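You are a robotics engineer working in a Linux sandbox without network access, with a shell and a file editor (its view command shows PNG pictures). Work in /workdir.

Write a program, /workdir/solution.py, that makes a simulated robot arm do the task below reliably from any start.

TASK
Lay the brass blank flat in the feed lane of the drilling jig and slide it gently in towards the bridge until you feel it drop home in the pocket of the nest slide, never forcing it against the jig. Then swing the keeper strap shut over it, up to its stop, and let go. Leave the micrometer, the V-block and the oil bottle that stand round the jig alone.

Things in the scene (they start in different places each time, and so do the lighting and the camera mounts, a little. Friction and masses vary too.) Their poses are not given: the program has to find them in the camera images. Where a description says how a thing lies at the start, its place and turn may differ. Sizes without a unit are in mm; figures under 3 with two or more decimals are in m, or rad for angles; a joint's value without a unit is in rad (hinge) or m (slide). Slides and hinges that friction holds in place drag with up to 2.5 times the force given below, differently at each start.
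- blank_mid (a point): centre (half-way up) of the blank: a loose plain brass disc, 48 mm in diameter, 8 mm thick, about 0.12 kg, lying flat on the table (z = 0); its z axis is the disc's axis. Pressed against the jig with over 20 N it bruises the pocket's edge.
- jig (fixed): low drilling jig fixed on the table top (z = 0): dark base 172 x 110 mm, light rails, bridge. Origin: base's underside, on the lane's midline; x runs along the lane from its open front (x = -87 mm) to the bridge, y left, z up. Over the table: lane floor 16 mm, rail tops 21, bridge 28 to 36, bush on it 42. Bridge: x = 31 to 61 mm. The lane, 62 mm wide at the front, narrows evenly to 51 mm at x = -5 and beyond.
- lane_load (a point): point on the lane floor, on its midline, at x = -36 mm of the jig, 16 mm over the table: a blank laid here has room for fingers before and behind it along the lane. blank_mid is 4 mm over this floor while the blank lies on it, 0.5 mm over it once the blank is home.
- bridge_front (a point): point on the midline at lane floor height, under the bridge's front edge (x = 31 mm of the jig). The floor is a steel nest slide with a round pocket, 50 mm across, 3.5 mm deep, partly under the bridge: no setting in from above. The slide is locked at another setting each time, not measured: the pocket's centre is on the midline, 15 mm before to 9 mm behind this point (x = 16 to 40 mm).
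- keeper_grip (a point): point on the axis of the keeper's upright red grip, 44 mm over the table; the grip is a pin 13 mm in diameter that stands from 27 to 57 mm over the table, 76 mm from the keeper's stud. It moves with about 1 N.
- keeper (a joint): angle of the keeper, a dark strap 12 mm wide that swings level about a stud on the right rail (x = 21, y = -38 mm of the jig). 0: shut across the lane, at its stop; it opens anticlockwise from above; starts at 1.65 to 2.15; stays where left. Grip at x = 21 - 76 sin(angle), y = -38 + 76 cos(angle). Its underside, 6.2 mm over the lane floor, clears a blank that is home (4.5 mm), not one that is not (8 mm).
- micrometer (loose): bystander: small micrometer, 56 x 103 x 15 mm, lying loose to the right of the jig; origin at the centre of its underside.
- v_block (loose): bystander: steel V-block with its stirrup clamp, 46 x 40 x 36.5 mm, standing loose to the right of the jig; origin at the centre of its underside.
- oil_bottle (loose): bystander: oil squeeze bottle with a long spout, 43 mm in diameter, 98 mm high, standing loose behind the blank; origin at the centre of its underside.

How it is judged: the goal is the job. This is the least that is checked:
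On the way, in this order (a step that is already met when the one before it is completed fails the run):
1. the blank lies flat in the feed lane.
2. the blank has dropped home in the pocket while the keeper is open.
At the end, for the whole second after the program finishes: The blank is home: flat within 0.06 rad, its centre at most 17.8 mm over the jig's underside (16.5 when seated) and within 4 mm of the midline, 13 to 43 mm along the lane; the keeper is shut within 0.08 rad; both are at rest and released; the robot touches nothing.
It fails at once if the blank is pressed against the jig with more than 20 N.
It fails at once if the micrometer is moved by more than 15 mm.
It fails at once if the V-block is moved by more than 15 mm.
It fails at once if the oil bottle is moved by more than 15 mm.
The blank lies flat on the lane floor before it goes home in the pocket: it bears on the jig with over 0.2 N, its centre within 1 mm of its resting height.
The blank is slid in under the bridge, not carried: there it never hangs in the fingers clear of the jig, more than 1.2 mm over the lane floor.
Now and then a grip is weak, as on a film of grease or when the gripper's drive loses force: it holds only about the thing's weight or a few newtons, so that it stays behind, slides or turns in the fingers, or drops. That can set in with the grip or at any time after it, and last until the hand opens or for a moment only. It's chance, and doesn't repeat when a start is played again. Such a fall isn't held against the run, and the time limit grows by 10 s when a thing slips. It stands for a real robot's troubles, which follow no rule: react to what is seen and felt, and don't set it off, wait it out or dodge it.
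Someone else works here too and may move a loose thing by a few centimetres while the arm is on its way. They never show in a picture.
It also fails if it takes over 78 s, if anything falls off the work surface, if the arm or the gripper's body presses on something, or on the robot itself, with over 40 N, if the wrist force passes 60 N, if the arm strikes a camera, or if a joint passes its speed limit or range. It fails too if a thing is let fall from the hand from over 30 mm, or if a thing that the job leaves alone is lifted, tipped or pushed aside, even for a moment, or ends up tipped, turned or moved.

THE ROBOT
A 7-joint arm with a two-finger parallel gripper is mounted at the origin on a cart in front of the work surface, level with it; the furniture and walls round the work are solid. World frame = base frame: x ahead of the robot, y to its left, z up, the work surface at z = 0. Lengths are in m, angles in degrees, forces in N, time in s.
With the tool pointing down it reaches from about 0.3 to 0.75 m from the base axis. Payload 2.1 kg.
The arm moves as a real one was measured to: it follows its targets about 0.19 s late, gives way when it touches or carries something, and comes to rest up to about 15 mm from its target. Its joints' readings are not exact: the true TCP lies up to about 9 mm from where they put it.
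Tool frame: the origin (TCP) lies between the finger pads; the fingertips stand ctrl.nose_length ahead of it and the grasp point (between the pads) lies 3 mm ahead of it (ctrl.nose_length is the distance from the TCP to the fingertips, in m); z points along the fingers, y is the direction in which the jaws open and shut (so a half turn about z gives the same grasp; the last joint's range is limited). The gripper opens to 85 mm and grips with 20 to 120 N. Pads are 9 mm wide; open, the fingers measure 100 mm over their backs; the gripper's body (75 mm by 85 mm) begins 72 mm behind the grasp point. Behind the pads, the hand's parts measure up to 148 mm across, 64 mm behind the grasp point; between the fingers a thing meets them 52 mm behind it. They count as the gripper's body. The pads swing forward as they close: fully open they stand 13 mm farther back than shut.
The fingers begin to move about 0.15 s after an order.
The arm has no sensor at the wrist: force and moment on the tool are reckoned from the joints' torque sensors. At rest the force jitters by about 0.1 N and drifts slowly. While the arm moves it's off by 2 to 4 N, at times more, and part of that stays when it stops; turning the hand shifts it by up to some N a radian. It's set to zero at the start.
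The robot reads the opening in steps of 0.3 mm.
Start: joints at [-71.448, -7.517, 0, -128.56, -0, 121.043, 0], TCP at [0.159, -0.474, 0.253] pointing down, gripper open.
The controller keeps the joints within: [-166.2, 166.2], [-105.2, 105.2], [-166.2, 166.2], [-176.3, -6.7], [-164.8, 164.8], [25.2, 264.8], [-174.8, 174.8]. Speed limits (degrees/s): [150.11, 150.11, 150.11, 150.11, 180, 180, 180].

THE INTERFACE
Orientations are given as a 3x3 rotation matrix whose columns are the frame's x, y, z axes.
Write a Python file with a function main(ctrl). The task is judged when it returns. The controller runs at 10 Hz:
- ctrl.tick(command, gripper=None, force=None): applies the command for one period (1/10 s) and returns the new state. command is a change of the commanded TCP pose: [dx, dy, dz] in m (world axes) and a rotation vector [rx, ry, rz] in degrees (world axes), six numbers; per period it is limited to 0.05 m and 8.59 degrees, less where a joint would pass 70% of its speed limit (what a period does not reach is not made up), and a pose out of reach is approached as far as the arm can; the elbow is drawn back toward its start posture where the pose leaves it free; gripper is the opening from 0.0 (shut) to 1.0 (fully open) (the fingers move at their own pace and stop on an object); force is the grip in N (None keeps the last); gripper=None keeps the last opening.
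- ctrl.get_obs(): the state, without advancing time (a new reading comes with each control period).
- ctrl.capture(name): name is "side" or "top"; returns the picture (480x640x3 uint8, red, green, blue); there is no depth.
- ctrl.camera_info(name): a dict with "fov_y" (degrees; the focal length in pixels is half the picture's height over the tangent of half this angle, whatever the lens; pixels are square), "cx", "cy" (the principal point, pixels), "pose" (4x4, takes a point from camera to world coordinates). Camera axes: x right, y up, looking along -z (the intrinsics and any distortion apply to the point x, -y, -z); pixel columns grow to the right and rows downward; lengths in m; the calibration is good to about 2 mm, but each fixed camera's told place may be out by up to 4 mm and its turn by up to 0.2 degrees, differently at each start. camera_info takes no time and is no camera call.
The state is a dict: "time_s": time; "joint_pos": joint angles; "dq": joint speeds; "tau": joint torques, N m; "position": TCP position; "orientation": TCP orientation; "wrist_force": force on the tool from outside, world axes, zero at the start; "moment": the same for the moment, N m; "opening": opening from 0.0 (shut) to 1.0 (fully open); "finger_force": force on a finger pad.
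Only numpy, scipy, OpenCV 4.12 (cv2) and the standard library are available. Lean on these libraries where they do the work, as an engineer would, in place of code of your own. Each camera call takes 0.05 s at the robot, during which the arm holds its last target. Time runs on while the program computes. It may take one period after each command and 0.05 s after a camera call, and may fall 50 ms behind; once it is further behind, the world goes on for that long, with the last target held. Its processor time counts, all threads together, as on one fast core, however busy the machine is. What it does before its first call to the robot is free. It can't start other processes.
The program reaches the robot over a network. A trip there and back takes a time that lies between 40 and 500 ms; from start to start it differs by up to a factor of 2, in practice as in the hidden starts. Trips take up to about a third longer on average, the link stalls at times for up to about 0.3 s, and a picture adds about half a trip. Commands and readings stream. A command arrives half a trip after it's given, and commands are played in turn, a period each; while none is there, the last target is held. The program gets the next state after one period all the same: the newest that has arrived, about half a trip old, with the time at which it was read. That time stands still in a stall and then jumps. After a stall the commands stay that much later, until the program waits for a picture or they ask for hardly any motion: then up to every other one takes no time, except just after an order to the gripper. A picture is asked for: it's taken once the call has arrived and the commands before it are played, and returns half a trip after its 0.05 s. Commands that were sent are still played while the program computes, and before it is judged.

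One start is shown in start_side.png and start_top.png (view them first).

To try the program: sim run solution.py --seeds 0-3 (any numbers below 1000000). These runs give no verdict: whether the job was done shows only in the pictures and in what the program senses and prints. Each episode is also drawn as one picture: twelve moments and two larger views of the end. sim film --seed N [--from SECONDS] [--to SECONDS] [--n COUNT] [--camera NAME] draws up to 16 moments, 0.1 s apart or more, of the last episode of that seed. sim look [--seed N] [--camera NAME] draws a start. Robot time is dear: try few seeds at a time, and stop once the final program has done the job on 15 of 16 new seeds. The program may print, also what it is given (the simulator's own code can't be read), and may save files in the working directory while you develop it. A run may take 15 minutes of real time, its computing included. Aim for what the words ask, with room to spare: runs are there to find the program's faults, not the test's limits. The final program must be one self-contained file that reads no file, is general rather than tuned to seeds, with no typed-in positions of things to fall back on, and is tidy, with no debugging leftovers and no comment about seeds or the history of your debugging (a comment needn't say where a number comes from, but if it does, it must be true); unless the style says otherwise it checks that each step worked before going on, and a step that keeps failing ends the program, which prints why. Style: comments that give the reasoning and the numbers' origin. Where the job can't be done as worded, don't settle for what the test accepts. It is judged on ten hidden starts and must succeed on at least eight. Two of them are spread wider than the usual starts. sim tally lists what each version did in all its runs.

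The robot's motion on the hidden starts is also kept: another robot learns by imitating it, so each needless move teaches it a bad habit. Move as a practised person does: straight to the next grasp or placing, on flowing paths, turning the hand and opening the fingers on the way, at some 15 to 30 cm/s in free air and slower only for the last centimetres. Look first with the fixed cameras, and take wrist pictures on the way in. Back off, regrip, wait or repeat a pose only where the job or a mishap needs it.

View /workdir/start_side.png

View /workdir/start_top.png

```bash
cd /workdir; ls -la; sim --help; sim run --help; sim look --help; sim film --help; nproc; python3 -c "import matplotlib; print(1)"
```

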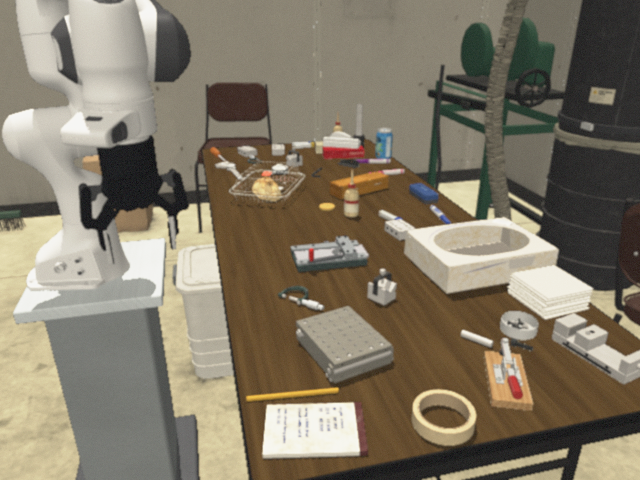

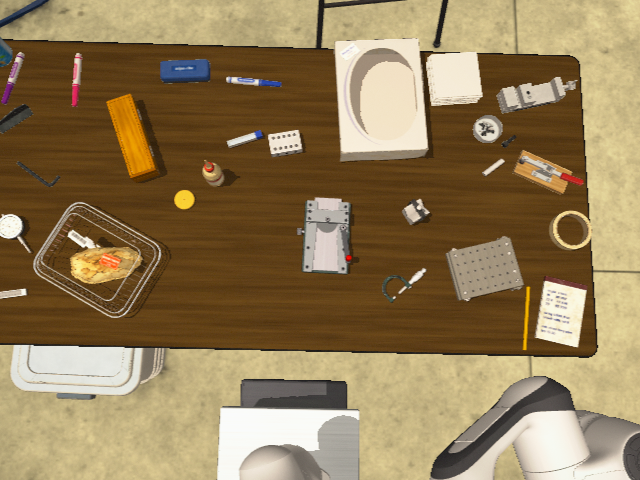

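```text
total 956
drwxr-xr-x  3 agent agent   4096 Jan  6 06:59 .
drwxr-xr-x 23 root  root    4096 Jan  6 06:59 ..
drwxr-xr-x  2 agent agent   4096 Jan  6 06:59 pics
-rw-r--r--  1 agent agent 499323 Jan  1  1970 start_side.png
-rw-r--r--  1 agent agent 466634 Jan  1  1970 start_top.png
usage: sim [-h] {run,look,film,tally} ...

positional arguments:
  {run,look,film,tally}

options:
  -h, --help            show this help message and exit
usage: sim run [-h] [--seeds SEEDS] [--film] program

positional arguments:
  program

options:
  -h, --help     show this help message and exit
  --seeds SEEDS
  --film
usage: sim look [-h] [--seed SEED] [--camera CAMERA]

options:
  -h, --help       show this help message and exit
  --seed SEED
  --camera CAMERA
usage: sim film [-h] [--seed SEED] [--from START] [--to STOP] [--n N]
                [--camera CAMERA]

options:
  -h, --help       show this help message and exit
  --seed SEED
  --from START
  --to STOP
  --n N
  --camera CAMERA
4
Traceback (most recent call last):
  File "<string>", line 1, in <module>
    import matplotlib; print(1)
    ^^^^^^^^^^^^^^^^^
ModuleNotFoundError: No module named 'matplotlib'
```

```bash
cd /workdir; mkdir -p data; cat > probe.py <<'E'
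import numpy as np, cv2, pickle, time, os
def main(ctrl):
    o=ctrl.get_obs(); print(o, ctrl.nose_length, [a for a in dir(ctrl) if not a.startswith('_')])
    d={}
    for n in ('top','side'):
        d[n]=ctrl.capture(n); d[n+'_info']=ctrl.camera_info(n); print(d[n+'_info'])
        print(ctrl.get_obs()['time_s'])
    d['top2']=ctrl.capture('top')
    k=len(os.listdir('data'))
    pickle.dump(d,open('data/p%d.pkl'%k,'wb'))
E
sim run probe.py --seeds 0-1; ls data pics; sim look --seed 2; sim look --seed 2 --camera top; ls pics; python3 -c "import cv2,scipy;print(cv2.__version__,scipy.__version__)"
```

```text
seed 0: ran (1.94 s)
  peaks (forces smoothed over 0.04 s; joint_speed as a share of its limit): {'wrist_N': 0.03, 'joint_speed': 0.0}
  printed:
    {'time_s': 0.0, 'joint_pos': array([-7.14491688e+01, -7.55362067e+00,  2.54580979e-03, -1.28708715e+02,
           -1.04240425e-05,  1.21050330e+02,  2.51027679e-03]), 'dq': array([-0.05124249, -0.01116549, -0.05384604,  0.00986557,  0.02327127,
            0.06665545, -0.00043823]), 'tau': array([-3.01542245e-04, -2.63836958e+01, -1.44773314e-01,  2.34285417e+01,
            6.80703992e-01,  2.45538315e+00,  2.72591125e-02]), 'position': array([ 0.1587868 , -0.47310074,  0.2524525 ]), 'orientation': array([[ 3.18145627e-01, -9.48041674e-01, -5.87482618e-04],
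           [-9.48040093e-01, -3.18146169e-01,  1.73153538e-03],
           [-1.82847304e-03,  6.07666749e-06, -9.99998328e-01]]), 'wrist_force': array([0., 0., 0.]), 'moment': array([-0.00180645, -0.00116848, -0.00271718]), 'finger_force': 0.0, 'opening': 0.9983723653395784} 0.022 ['IKError', 'camera_info', 'capture', 'get_obs', 'nose_length', 'tick']
    {'fov_y': 44.8008576830377, 'cx': 311.90895546370376, 'cy': 235.48471647239717, 'pose': array([[ 0.00402106,  0.98479337, -0.17368318,  0.32706481],
           [-0.99998895,  0.00438267,  0.00169858, -0.02190842],
           [ 0.00243394,  0.17367444,  0.98480011,  1.35264145],
           [ 0.        ,  0.        ,  0.        ,  1.        ]])}
    0.1583
    {'fov_y': 48.62179909511457, 'cx': 323.8349059934277, 'cy': 239.84968294687982, 'pose': array([[ 0.96429976,  0.12092377, -0.23559164,  0.23077472],
           [-0.26405371,  0.37174648, -0.88998887, -1.21511291],
           [-0.02004044,  0.9204249 ,  0.39040541,  0.57232752],
           [ 0.        ,  0.        ,  0.        ,  1.        ]])}
    0.375
seed 1: ran (1.92 s)
  peaks (forces smoothed over 0.04 s; joint_speed as a share of its limit): {'wrist_N': 0.03, 'joint_speed': 0.0}
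  printed:
    {'time_s': 0.0, 'joint_pos': array([-7.14475618e+01, -7.55214795e+00,  3.04735584e-04, -1.28710314e+02,
            4.43527615e-04,  1.21054581e+02, -6.66033440e-04]), 'dq': array([-0.04384734,  0.00761554,  0.04263801,  0.05361489,  0.02961932,
            0.02826887,  0.01405021]), 'tau': array([ 2.23486536e-04, -2.63797891e+01, -1.42895215e-01,  2.34331922e+01,
            6.84184042e-01,  2.45688360e+00,  2.71979439e-02]), 'position': array([ 0.15878583, -0.47310861,  0.25243335]), 'orientation': array([[ 3.18184159e-01, -9.48028753e-01, -5.69611571e-04],
           [-9.48027200e-01, -3.18184669e-01,  1.71584147e-03],
           [-1.80790871e-03, -5.94631077e-06, -9.99998366e-01]]), 'wrist_force': array([0., 0., 0.]), 'moment': array([ 0.00268134, -0.00613479,  0.00181504]), 'finger_force': 0.0, 'opening': 0.9983723653395784} 0.022 ['IKError', 'camera_info', 'capture', 'get_obs', 'nose_length', 'tick']
    {'fov_y': 44.8008576830377, 'cx': 311.90895546370376, 'cy': 235.48471647239717, 'pose': array([[-0.01918248,  0.98861086, -0.14926687,  0.32931459],
           [-0.99980281, -0.01820054,  0.00794179, -0.03335398],
           [ 0.00513461,  0.14938978,  0.98876505,  1.34974568],
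           [ 0.        ,  0.        ,  0.        ,  1.        ]])}
    0.1583
    {'fov_y': 48.62179909511457, 'cx': 323.8349059934277, 'cy': 239.84968294687982, 'pose': array([[ 0.96847425,  0.11300954, -0.22200555,  0.24830122],
           [-0.24893629,  0.40540752, -0.87958824, -1.20991341],
           [-0.00939914,  0.9071238 ,  0.42075892,  0.59528973],
           [ 0.        ,  0.        ,  0.        ,  1.        ]])}
    0.3583
2 run
data:
p0.pkl
p1.pkl

pics:
picture: /workdir/pics/look_1.png
picture: /workdir/pics/look_2.png
look_1.png
look_2.png
4.12.0 1.16.1
```

```bash
cd /workdir; sed -i '/print/d' probe.py; sed -i "s/    for n in ('top','side'):/    for n in ('top','side'):\n        d[n]=ctrl.capture(n); d[n+'_info']=ctrl.camera_info(n)/" probe.py; cat probe.py; for s in 2 3 4 5 6 7 8 9 10 11; do sim run probe.py --seeds $s | head -1; done; ls data
cat > view.py <<'E'
import pickle,cv2,numpy as np
D=[pickle.load(open('data/p%d.pkl'%k,'rb')) for k in range(12)]
for n in ('top','side'):
    cv2.imwrite('pics/all_%s.png'%n,np.vstack([np.hstack([D[r*3+c][n] for c in range(3)]) for r in range(4)])[...,::-1])
E
python3 view.py
```

View /workdir/pics/all_top.png

View /workdir/pics/all_side.png

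```text
import numpy as np, cv2, pickle, time, os
def main(ctrl):
    d={}
    for n in ('top','side'):
        d[n]=ctrl.capture(n); d[n+'_info']=ctrl.camera_info(n)
    d['top2']=ctrl.capture('top')
    k=len(os.listdir('data'))
    pickle.dump(d,open('data/p%d.pkl'%k,'wb'))
seed 2: ran (2.13 s)
seed 3: ran (1.83 s)
seed 4: ran (2.0 s)
seed 5: ran (1.92 s)
seed 6: ran (1.84 s)
seed 7: ran (1.82 s)
seed 8: ran (1.85 s)
seed 9: ran (2.0 s)
seed 10: ran (1.82 s)
seed 11: ran (1.98 s)
p0.pkl
p1.pkl
p10.pkl
p11.pkl
p2.pkl
p3.pkl
p4.pkl
p5.pkl
p6.pkl
p7.pkl
p8.pkl
p9.pkl
```

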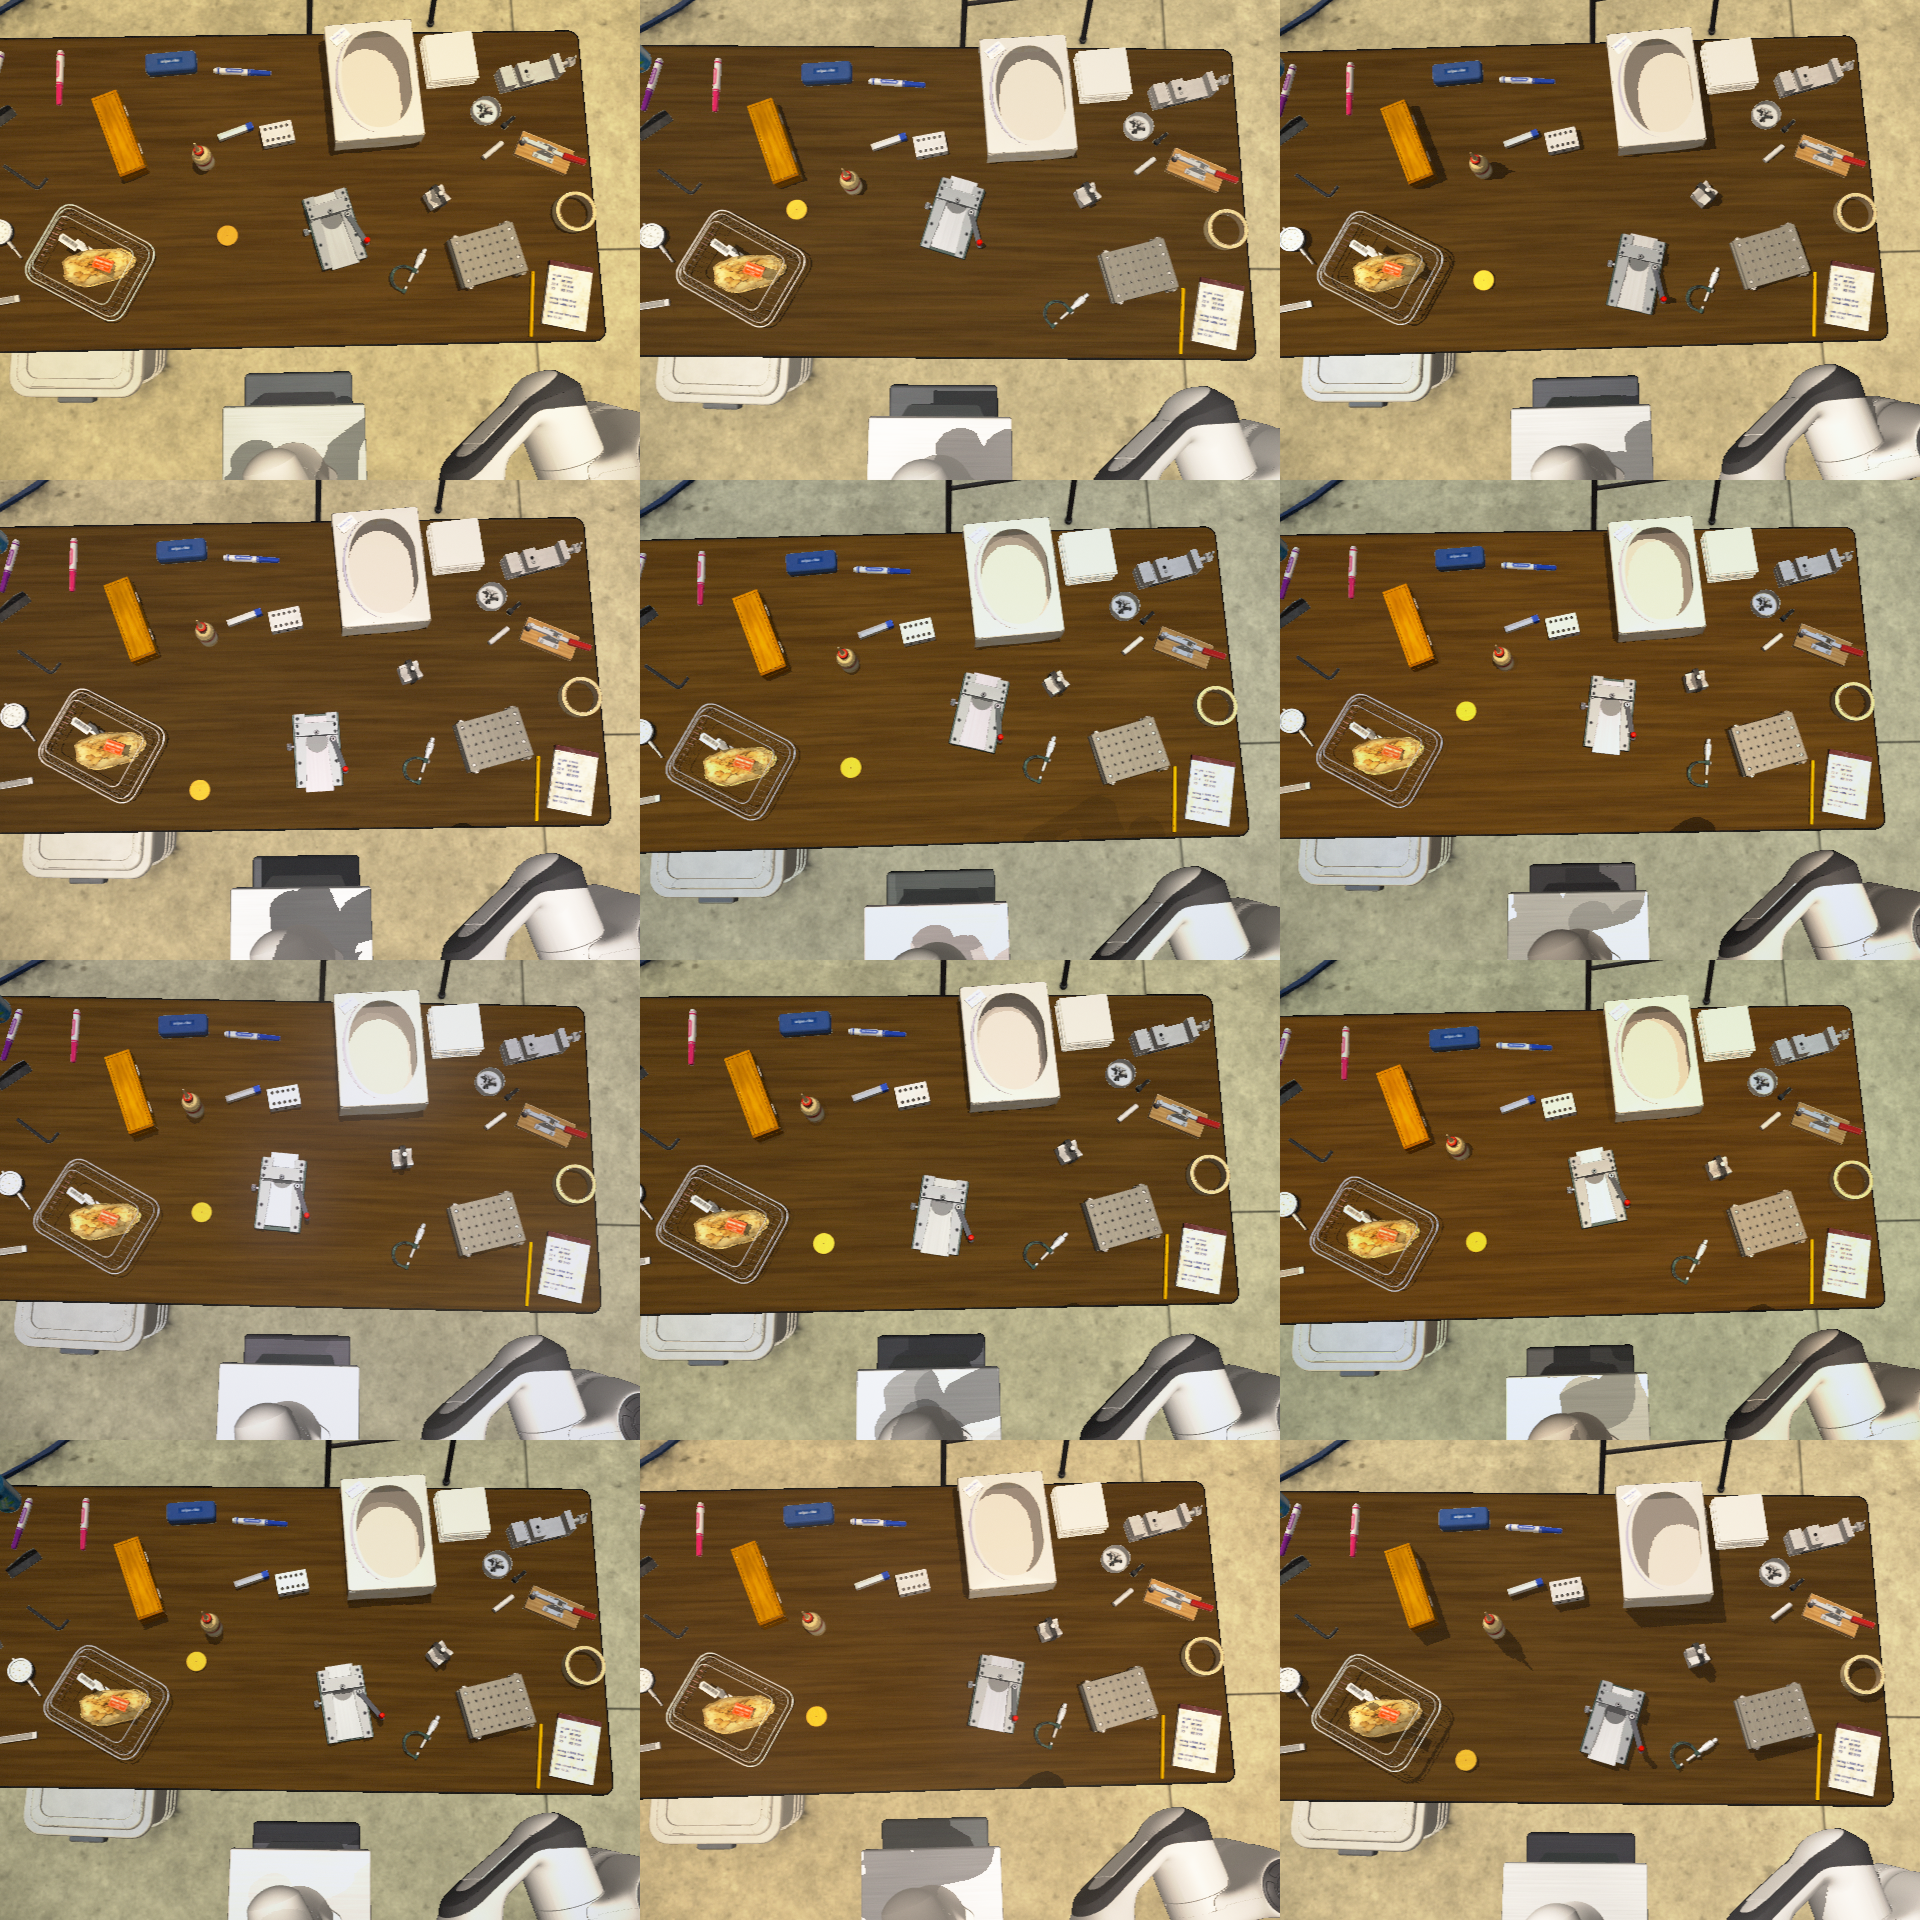

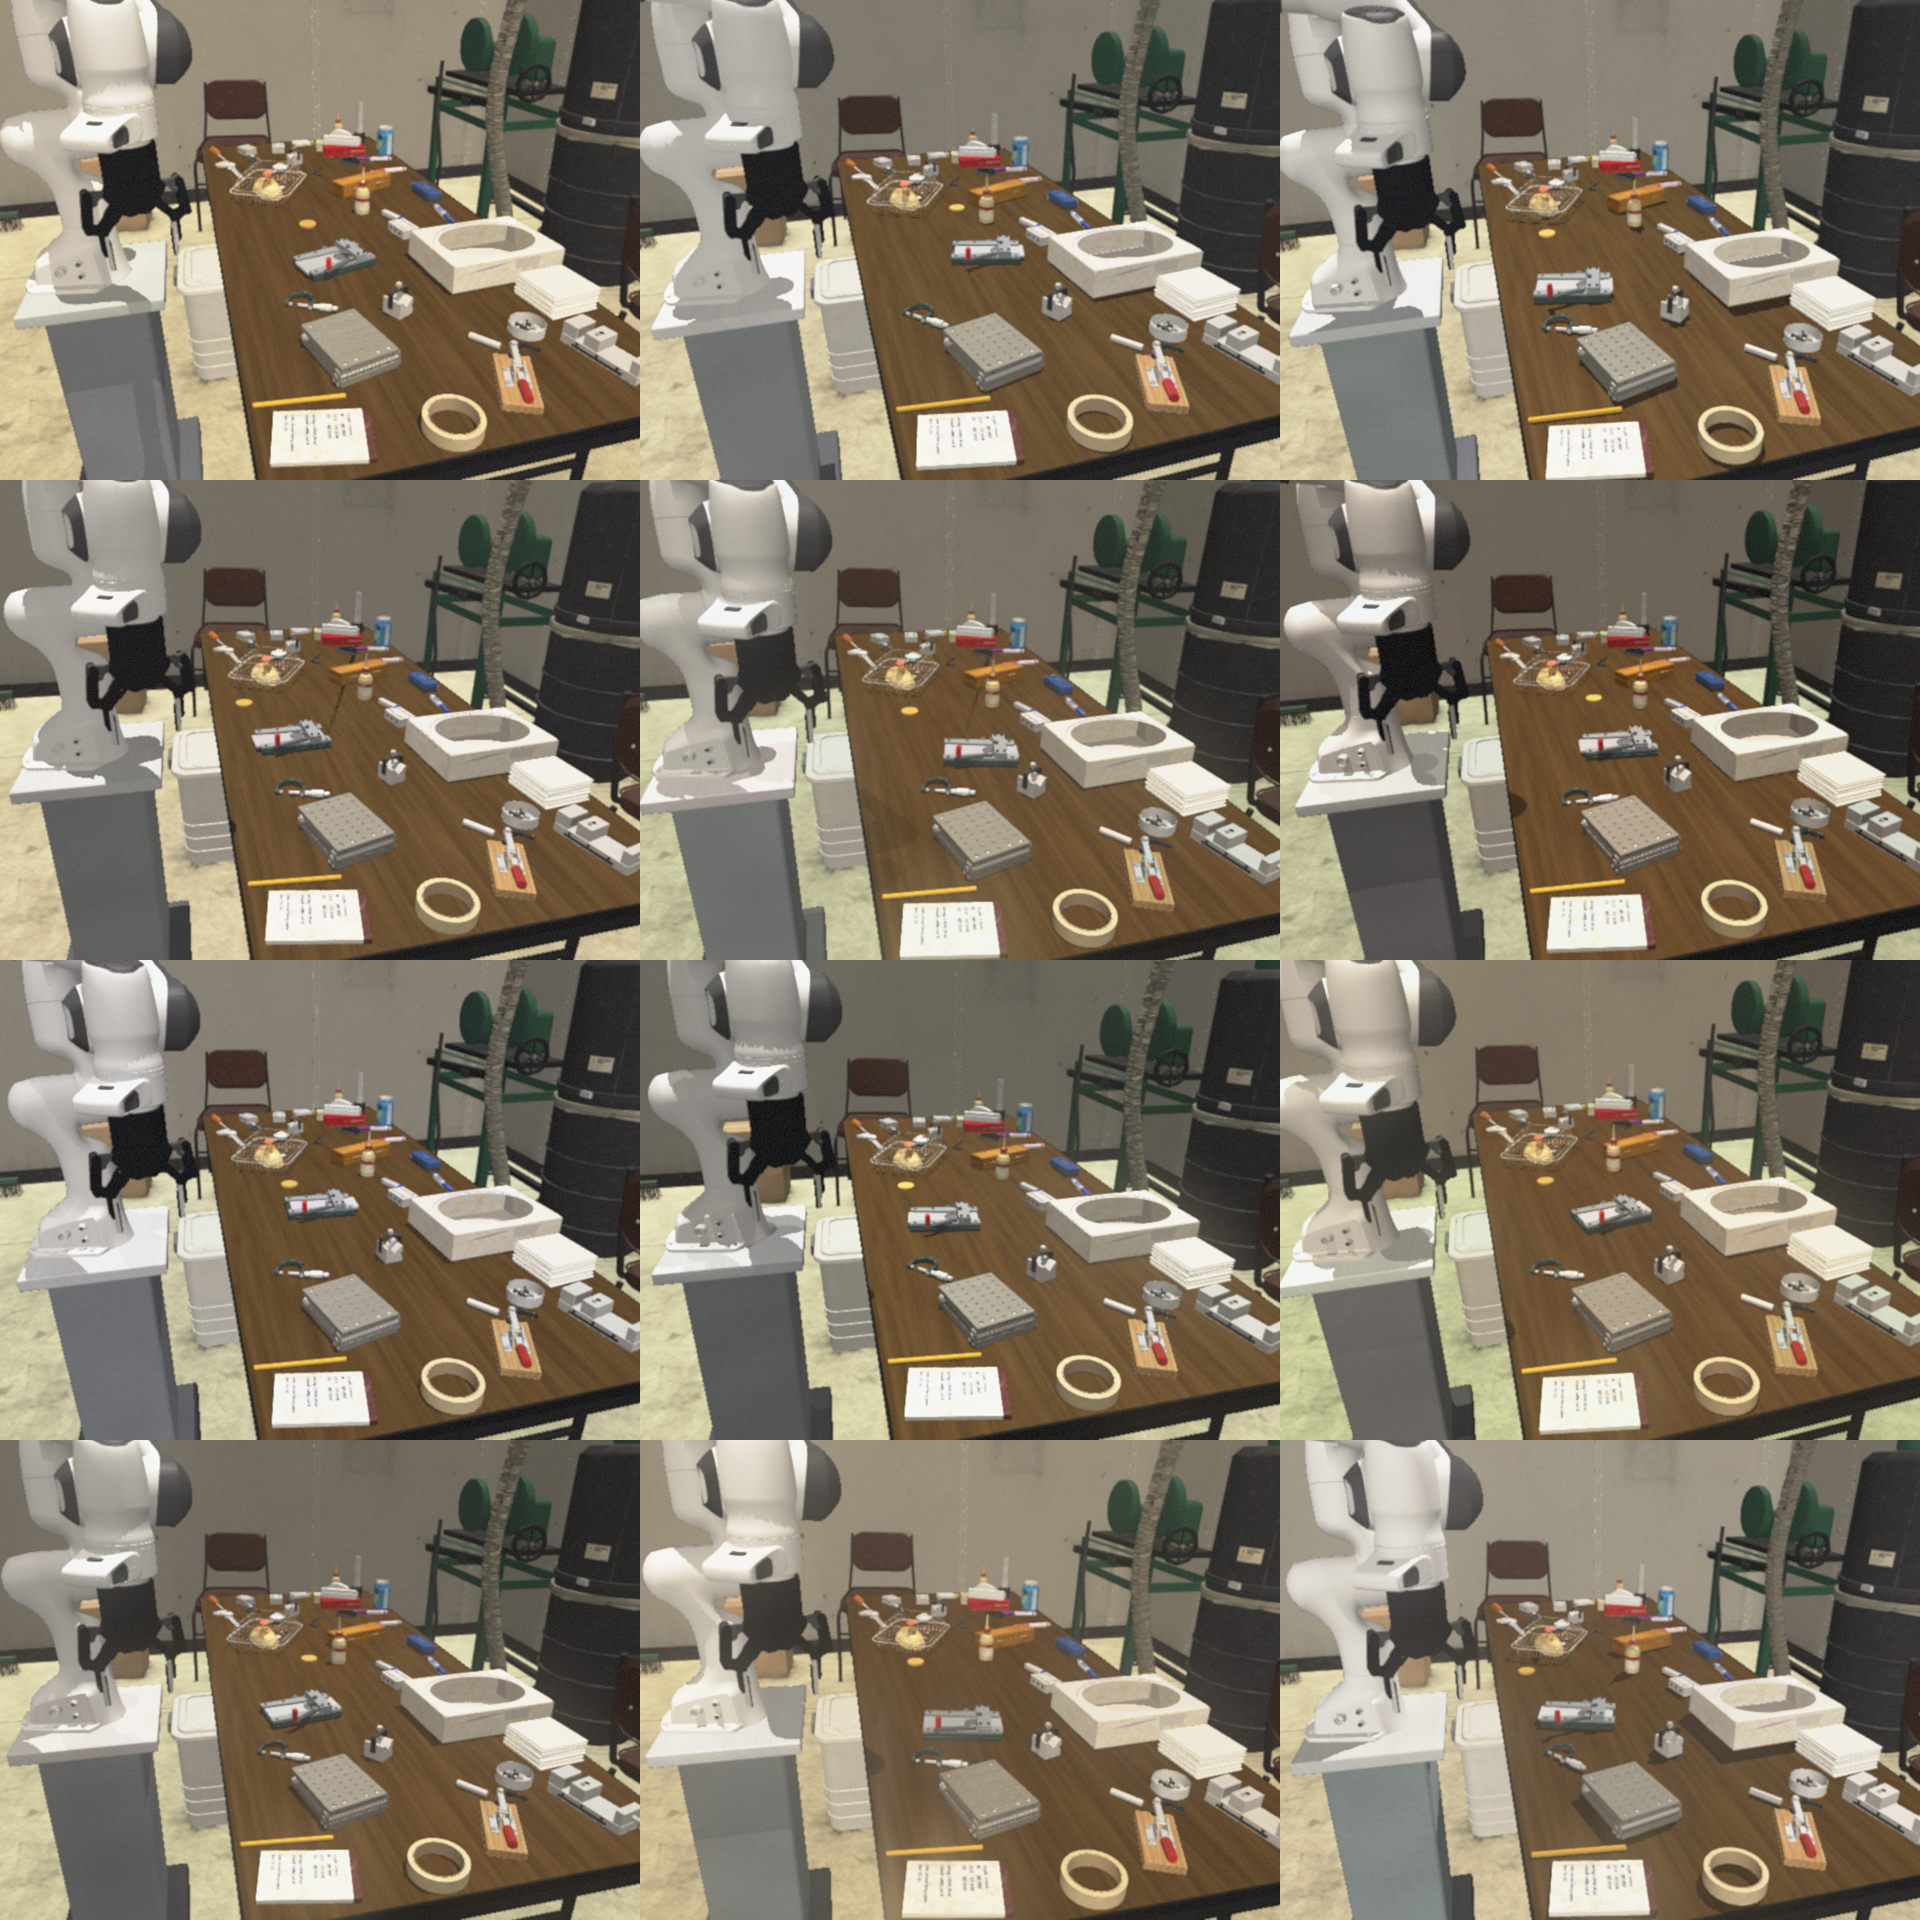

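```bash
cd /workdir; cat > common.py <<'E'
import pickle,cv2,numpy as np
D=[pickle.load(open('data/p%d.pkl'%k,'rb')) for k in range(12)]
def proj(info,P):
    P=np.asarray(P,float); T=info['pose']; c=(P-T[:3,3])@T[:3,:3]; f=240/np.tan(np.radians(info['fov_y']/2))
    return np.stack([info['cx']+f*c[...,0]/-c[...,2],info['cy']-f*c[...,1]/-c[...,2]],-1)
def back(info,uv,z):
    T=info['pose'];f=240/np.tan(np.radians(info['fov_y']/2))
    d=T[:3,:3]@np.array([(uv[0]-info['cx'])/f,-(uv[1]-info['cy'])/f,-1]); return T[:3,3]+d*(z-T[2,3])/d[2]
E
cat > view.py <<'E'
from common import *
c=[(335,228),(313,217),(358,272),(316,271),(340,232),(330,235),(281,232),(302,255),(318,228),(346,263),(356,253),(333,282)]
t=[];s=[]
for d,p in zip(D,c):
    t.append(cv2.resize(d['top'][p[1]-52:p[1]+52,p[0]-52:p[0]+52],None,fx=6,fy=6,interpolation=cv2.INTER_CUBIC))
    P=back(d['top_info'],p,.02); print(P); q=proj(d['side_info'],P).astype(int)
    s.append(cv2.resize(d['side'][q[1]-30:q[1]+30,q[0]-52:q[0]+52],None,fx=6,fy=6,interpolation=cv2.INTER_CUBIC))
cv2.imwrite('pics/z.png',np.vstack([np.hstack(t[0:3]),np.hstack(t[3:6]),np.hstack(s[0:3]),np.hstack(s[3:6])])[...,::-1])
print(np.std(D[0]['top'].astype(float)-D[0]['top2']))
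E
python3 view.py
```

View /workdir/pics/z.png

```text
[ 0.54659092 -0.09780983  0.02      ]
[ 0.60597321 -0.02658044  0.02      ]
[ 0.45560733 -0.14194752  0.02      ]
[ 0.45960092 -0.04374726  0.02      ]
[ 0.57375806 -0.11254357  0.02      ]
[ 0.55413491 -0.0826984   0.02      ]
[0.54684403 0.02765594 0.02      ]
[ 0.49446396 -0.0364554   0.02      ]
[ 0.57342595 -0.06133512  0.02      ]
[ 0.48867749 -0.10192377  0.02      ]
[ 0.50237624 -0.16098688  0.02      ]
[ 0.45716035 -0.08365861  0.02      ]
2.017619538976107
```

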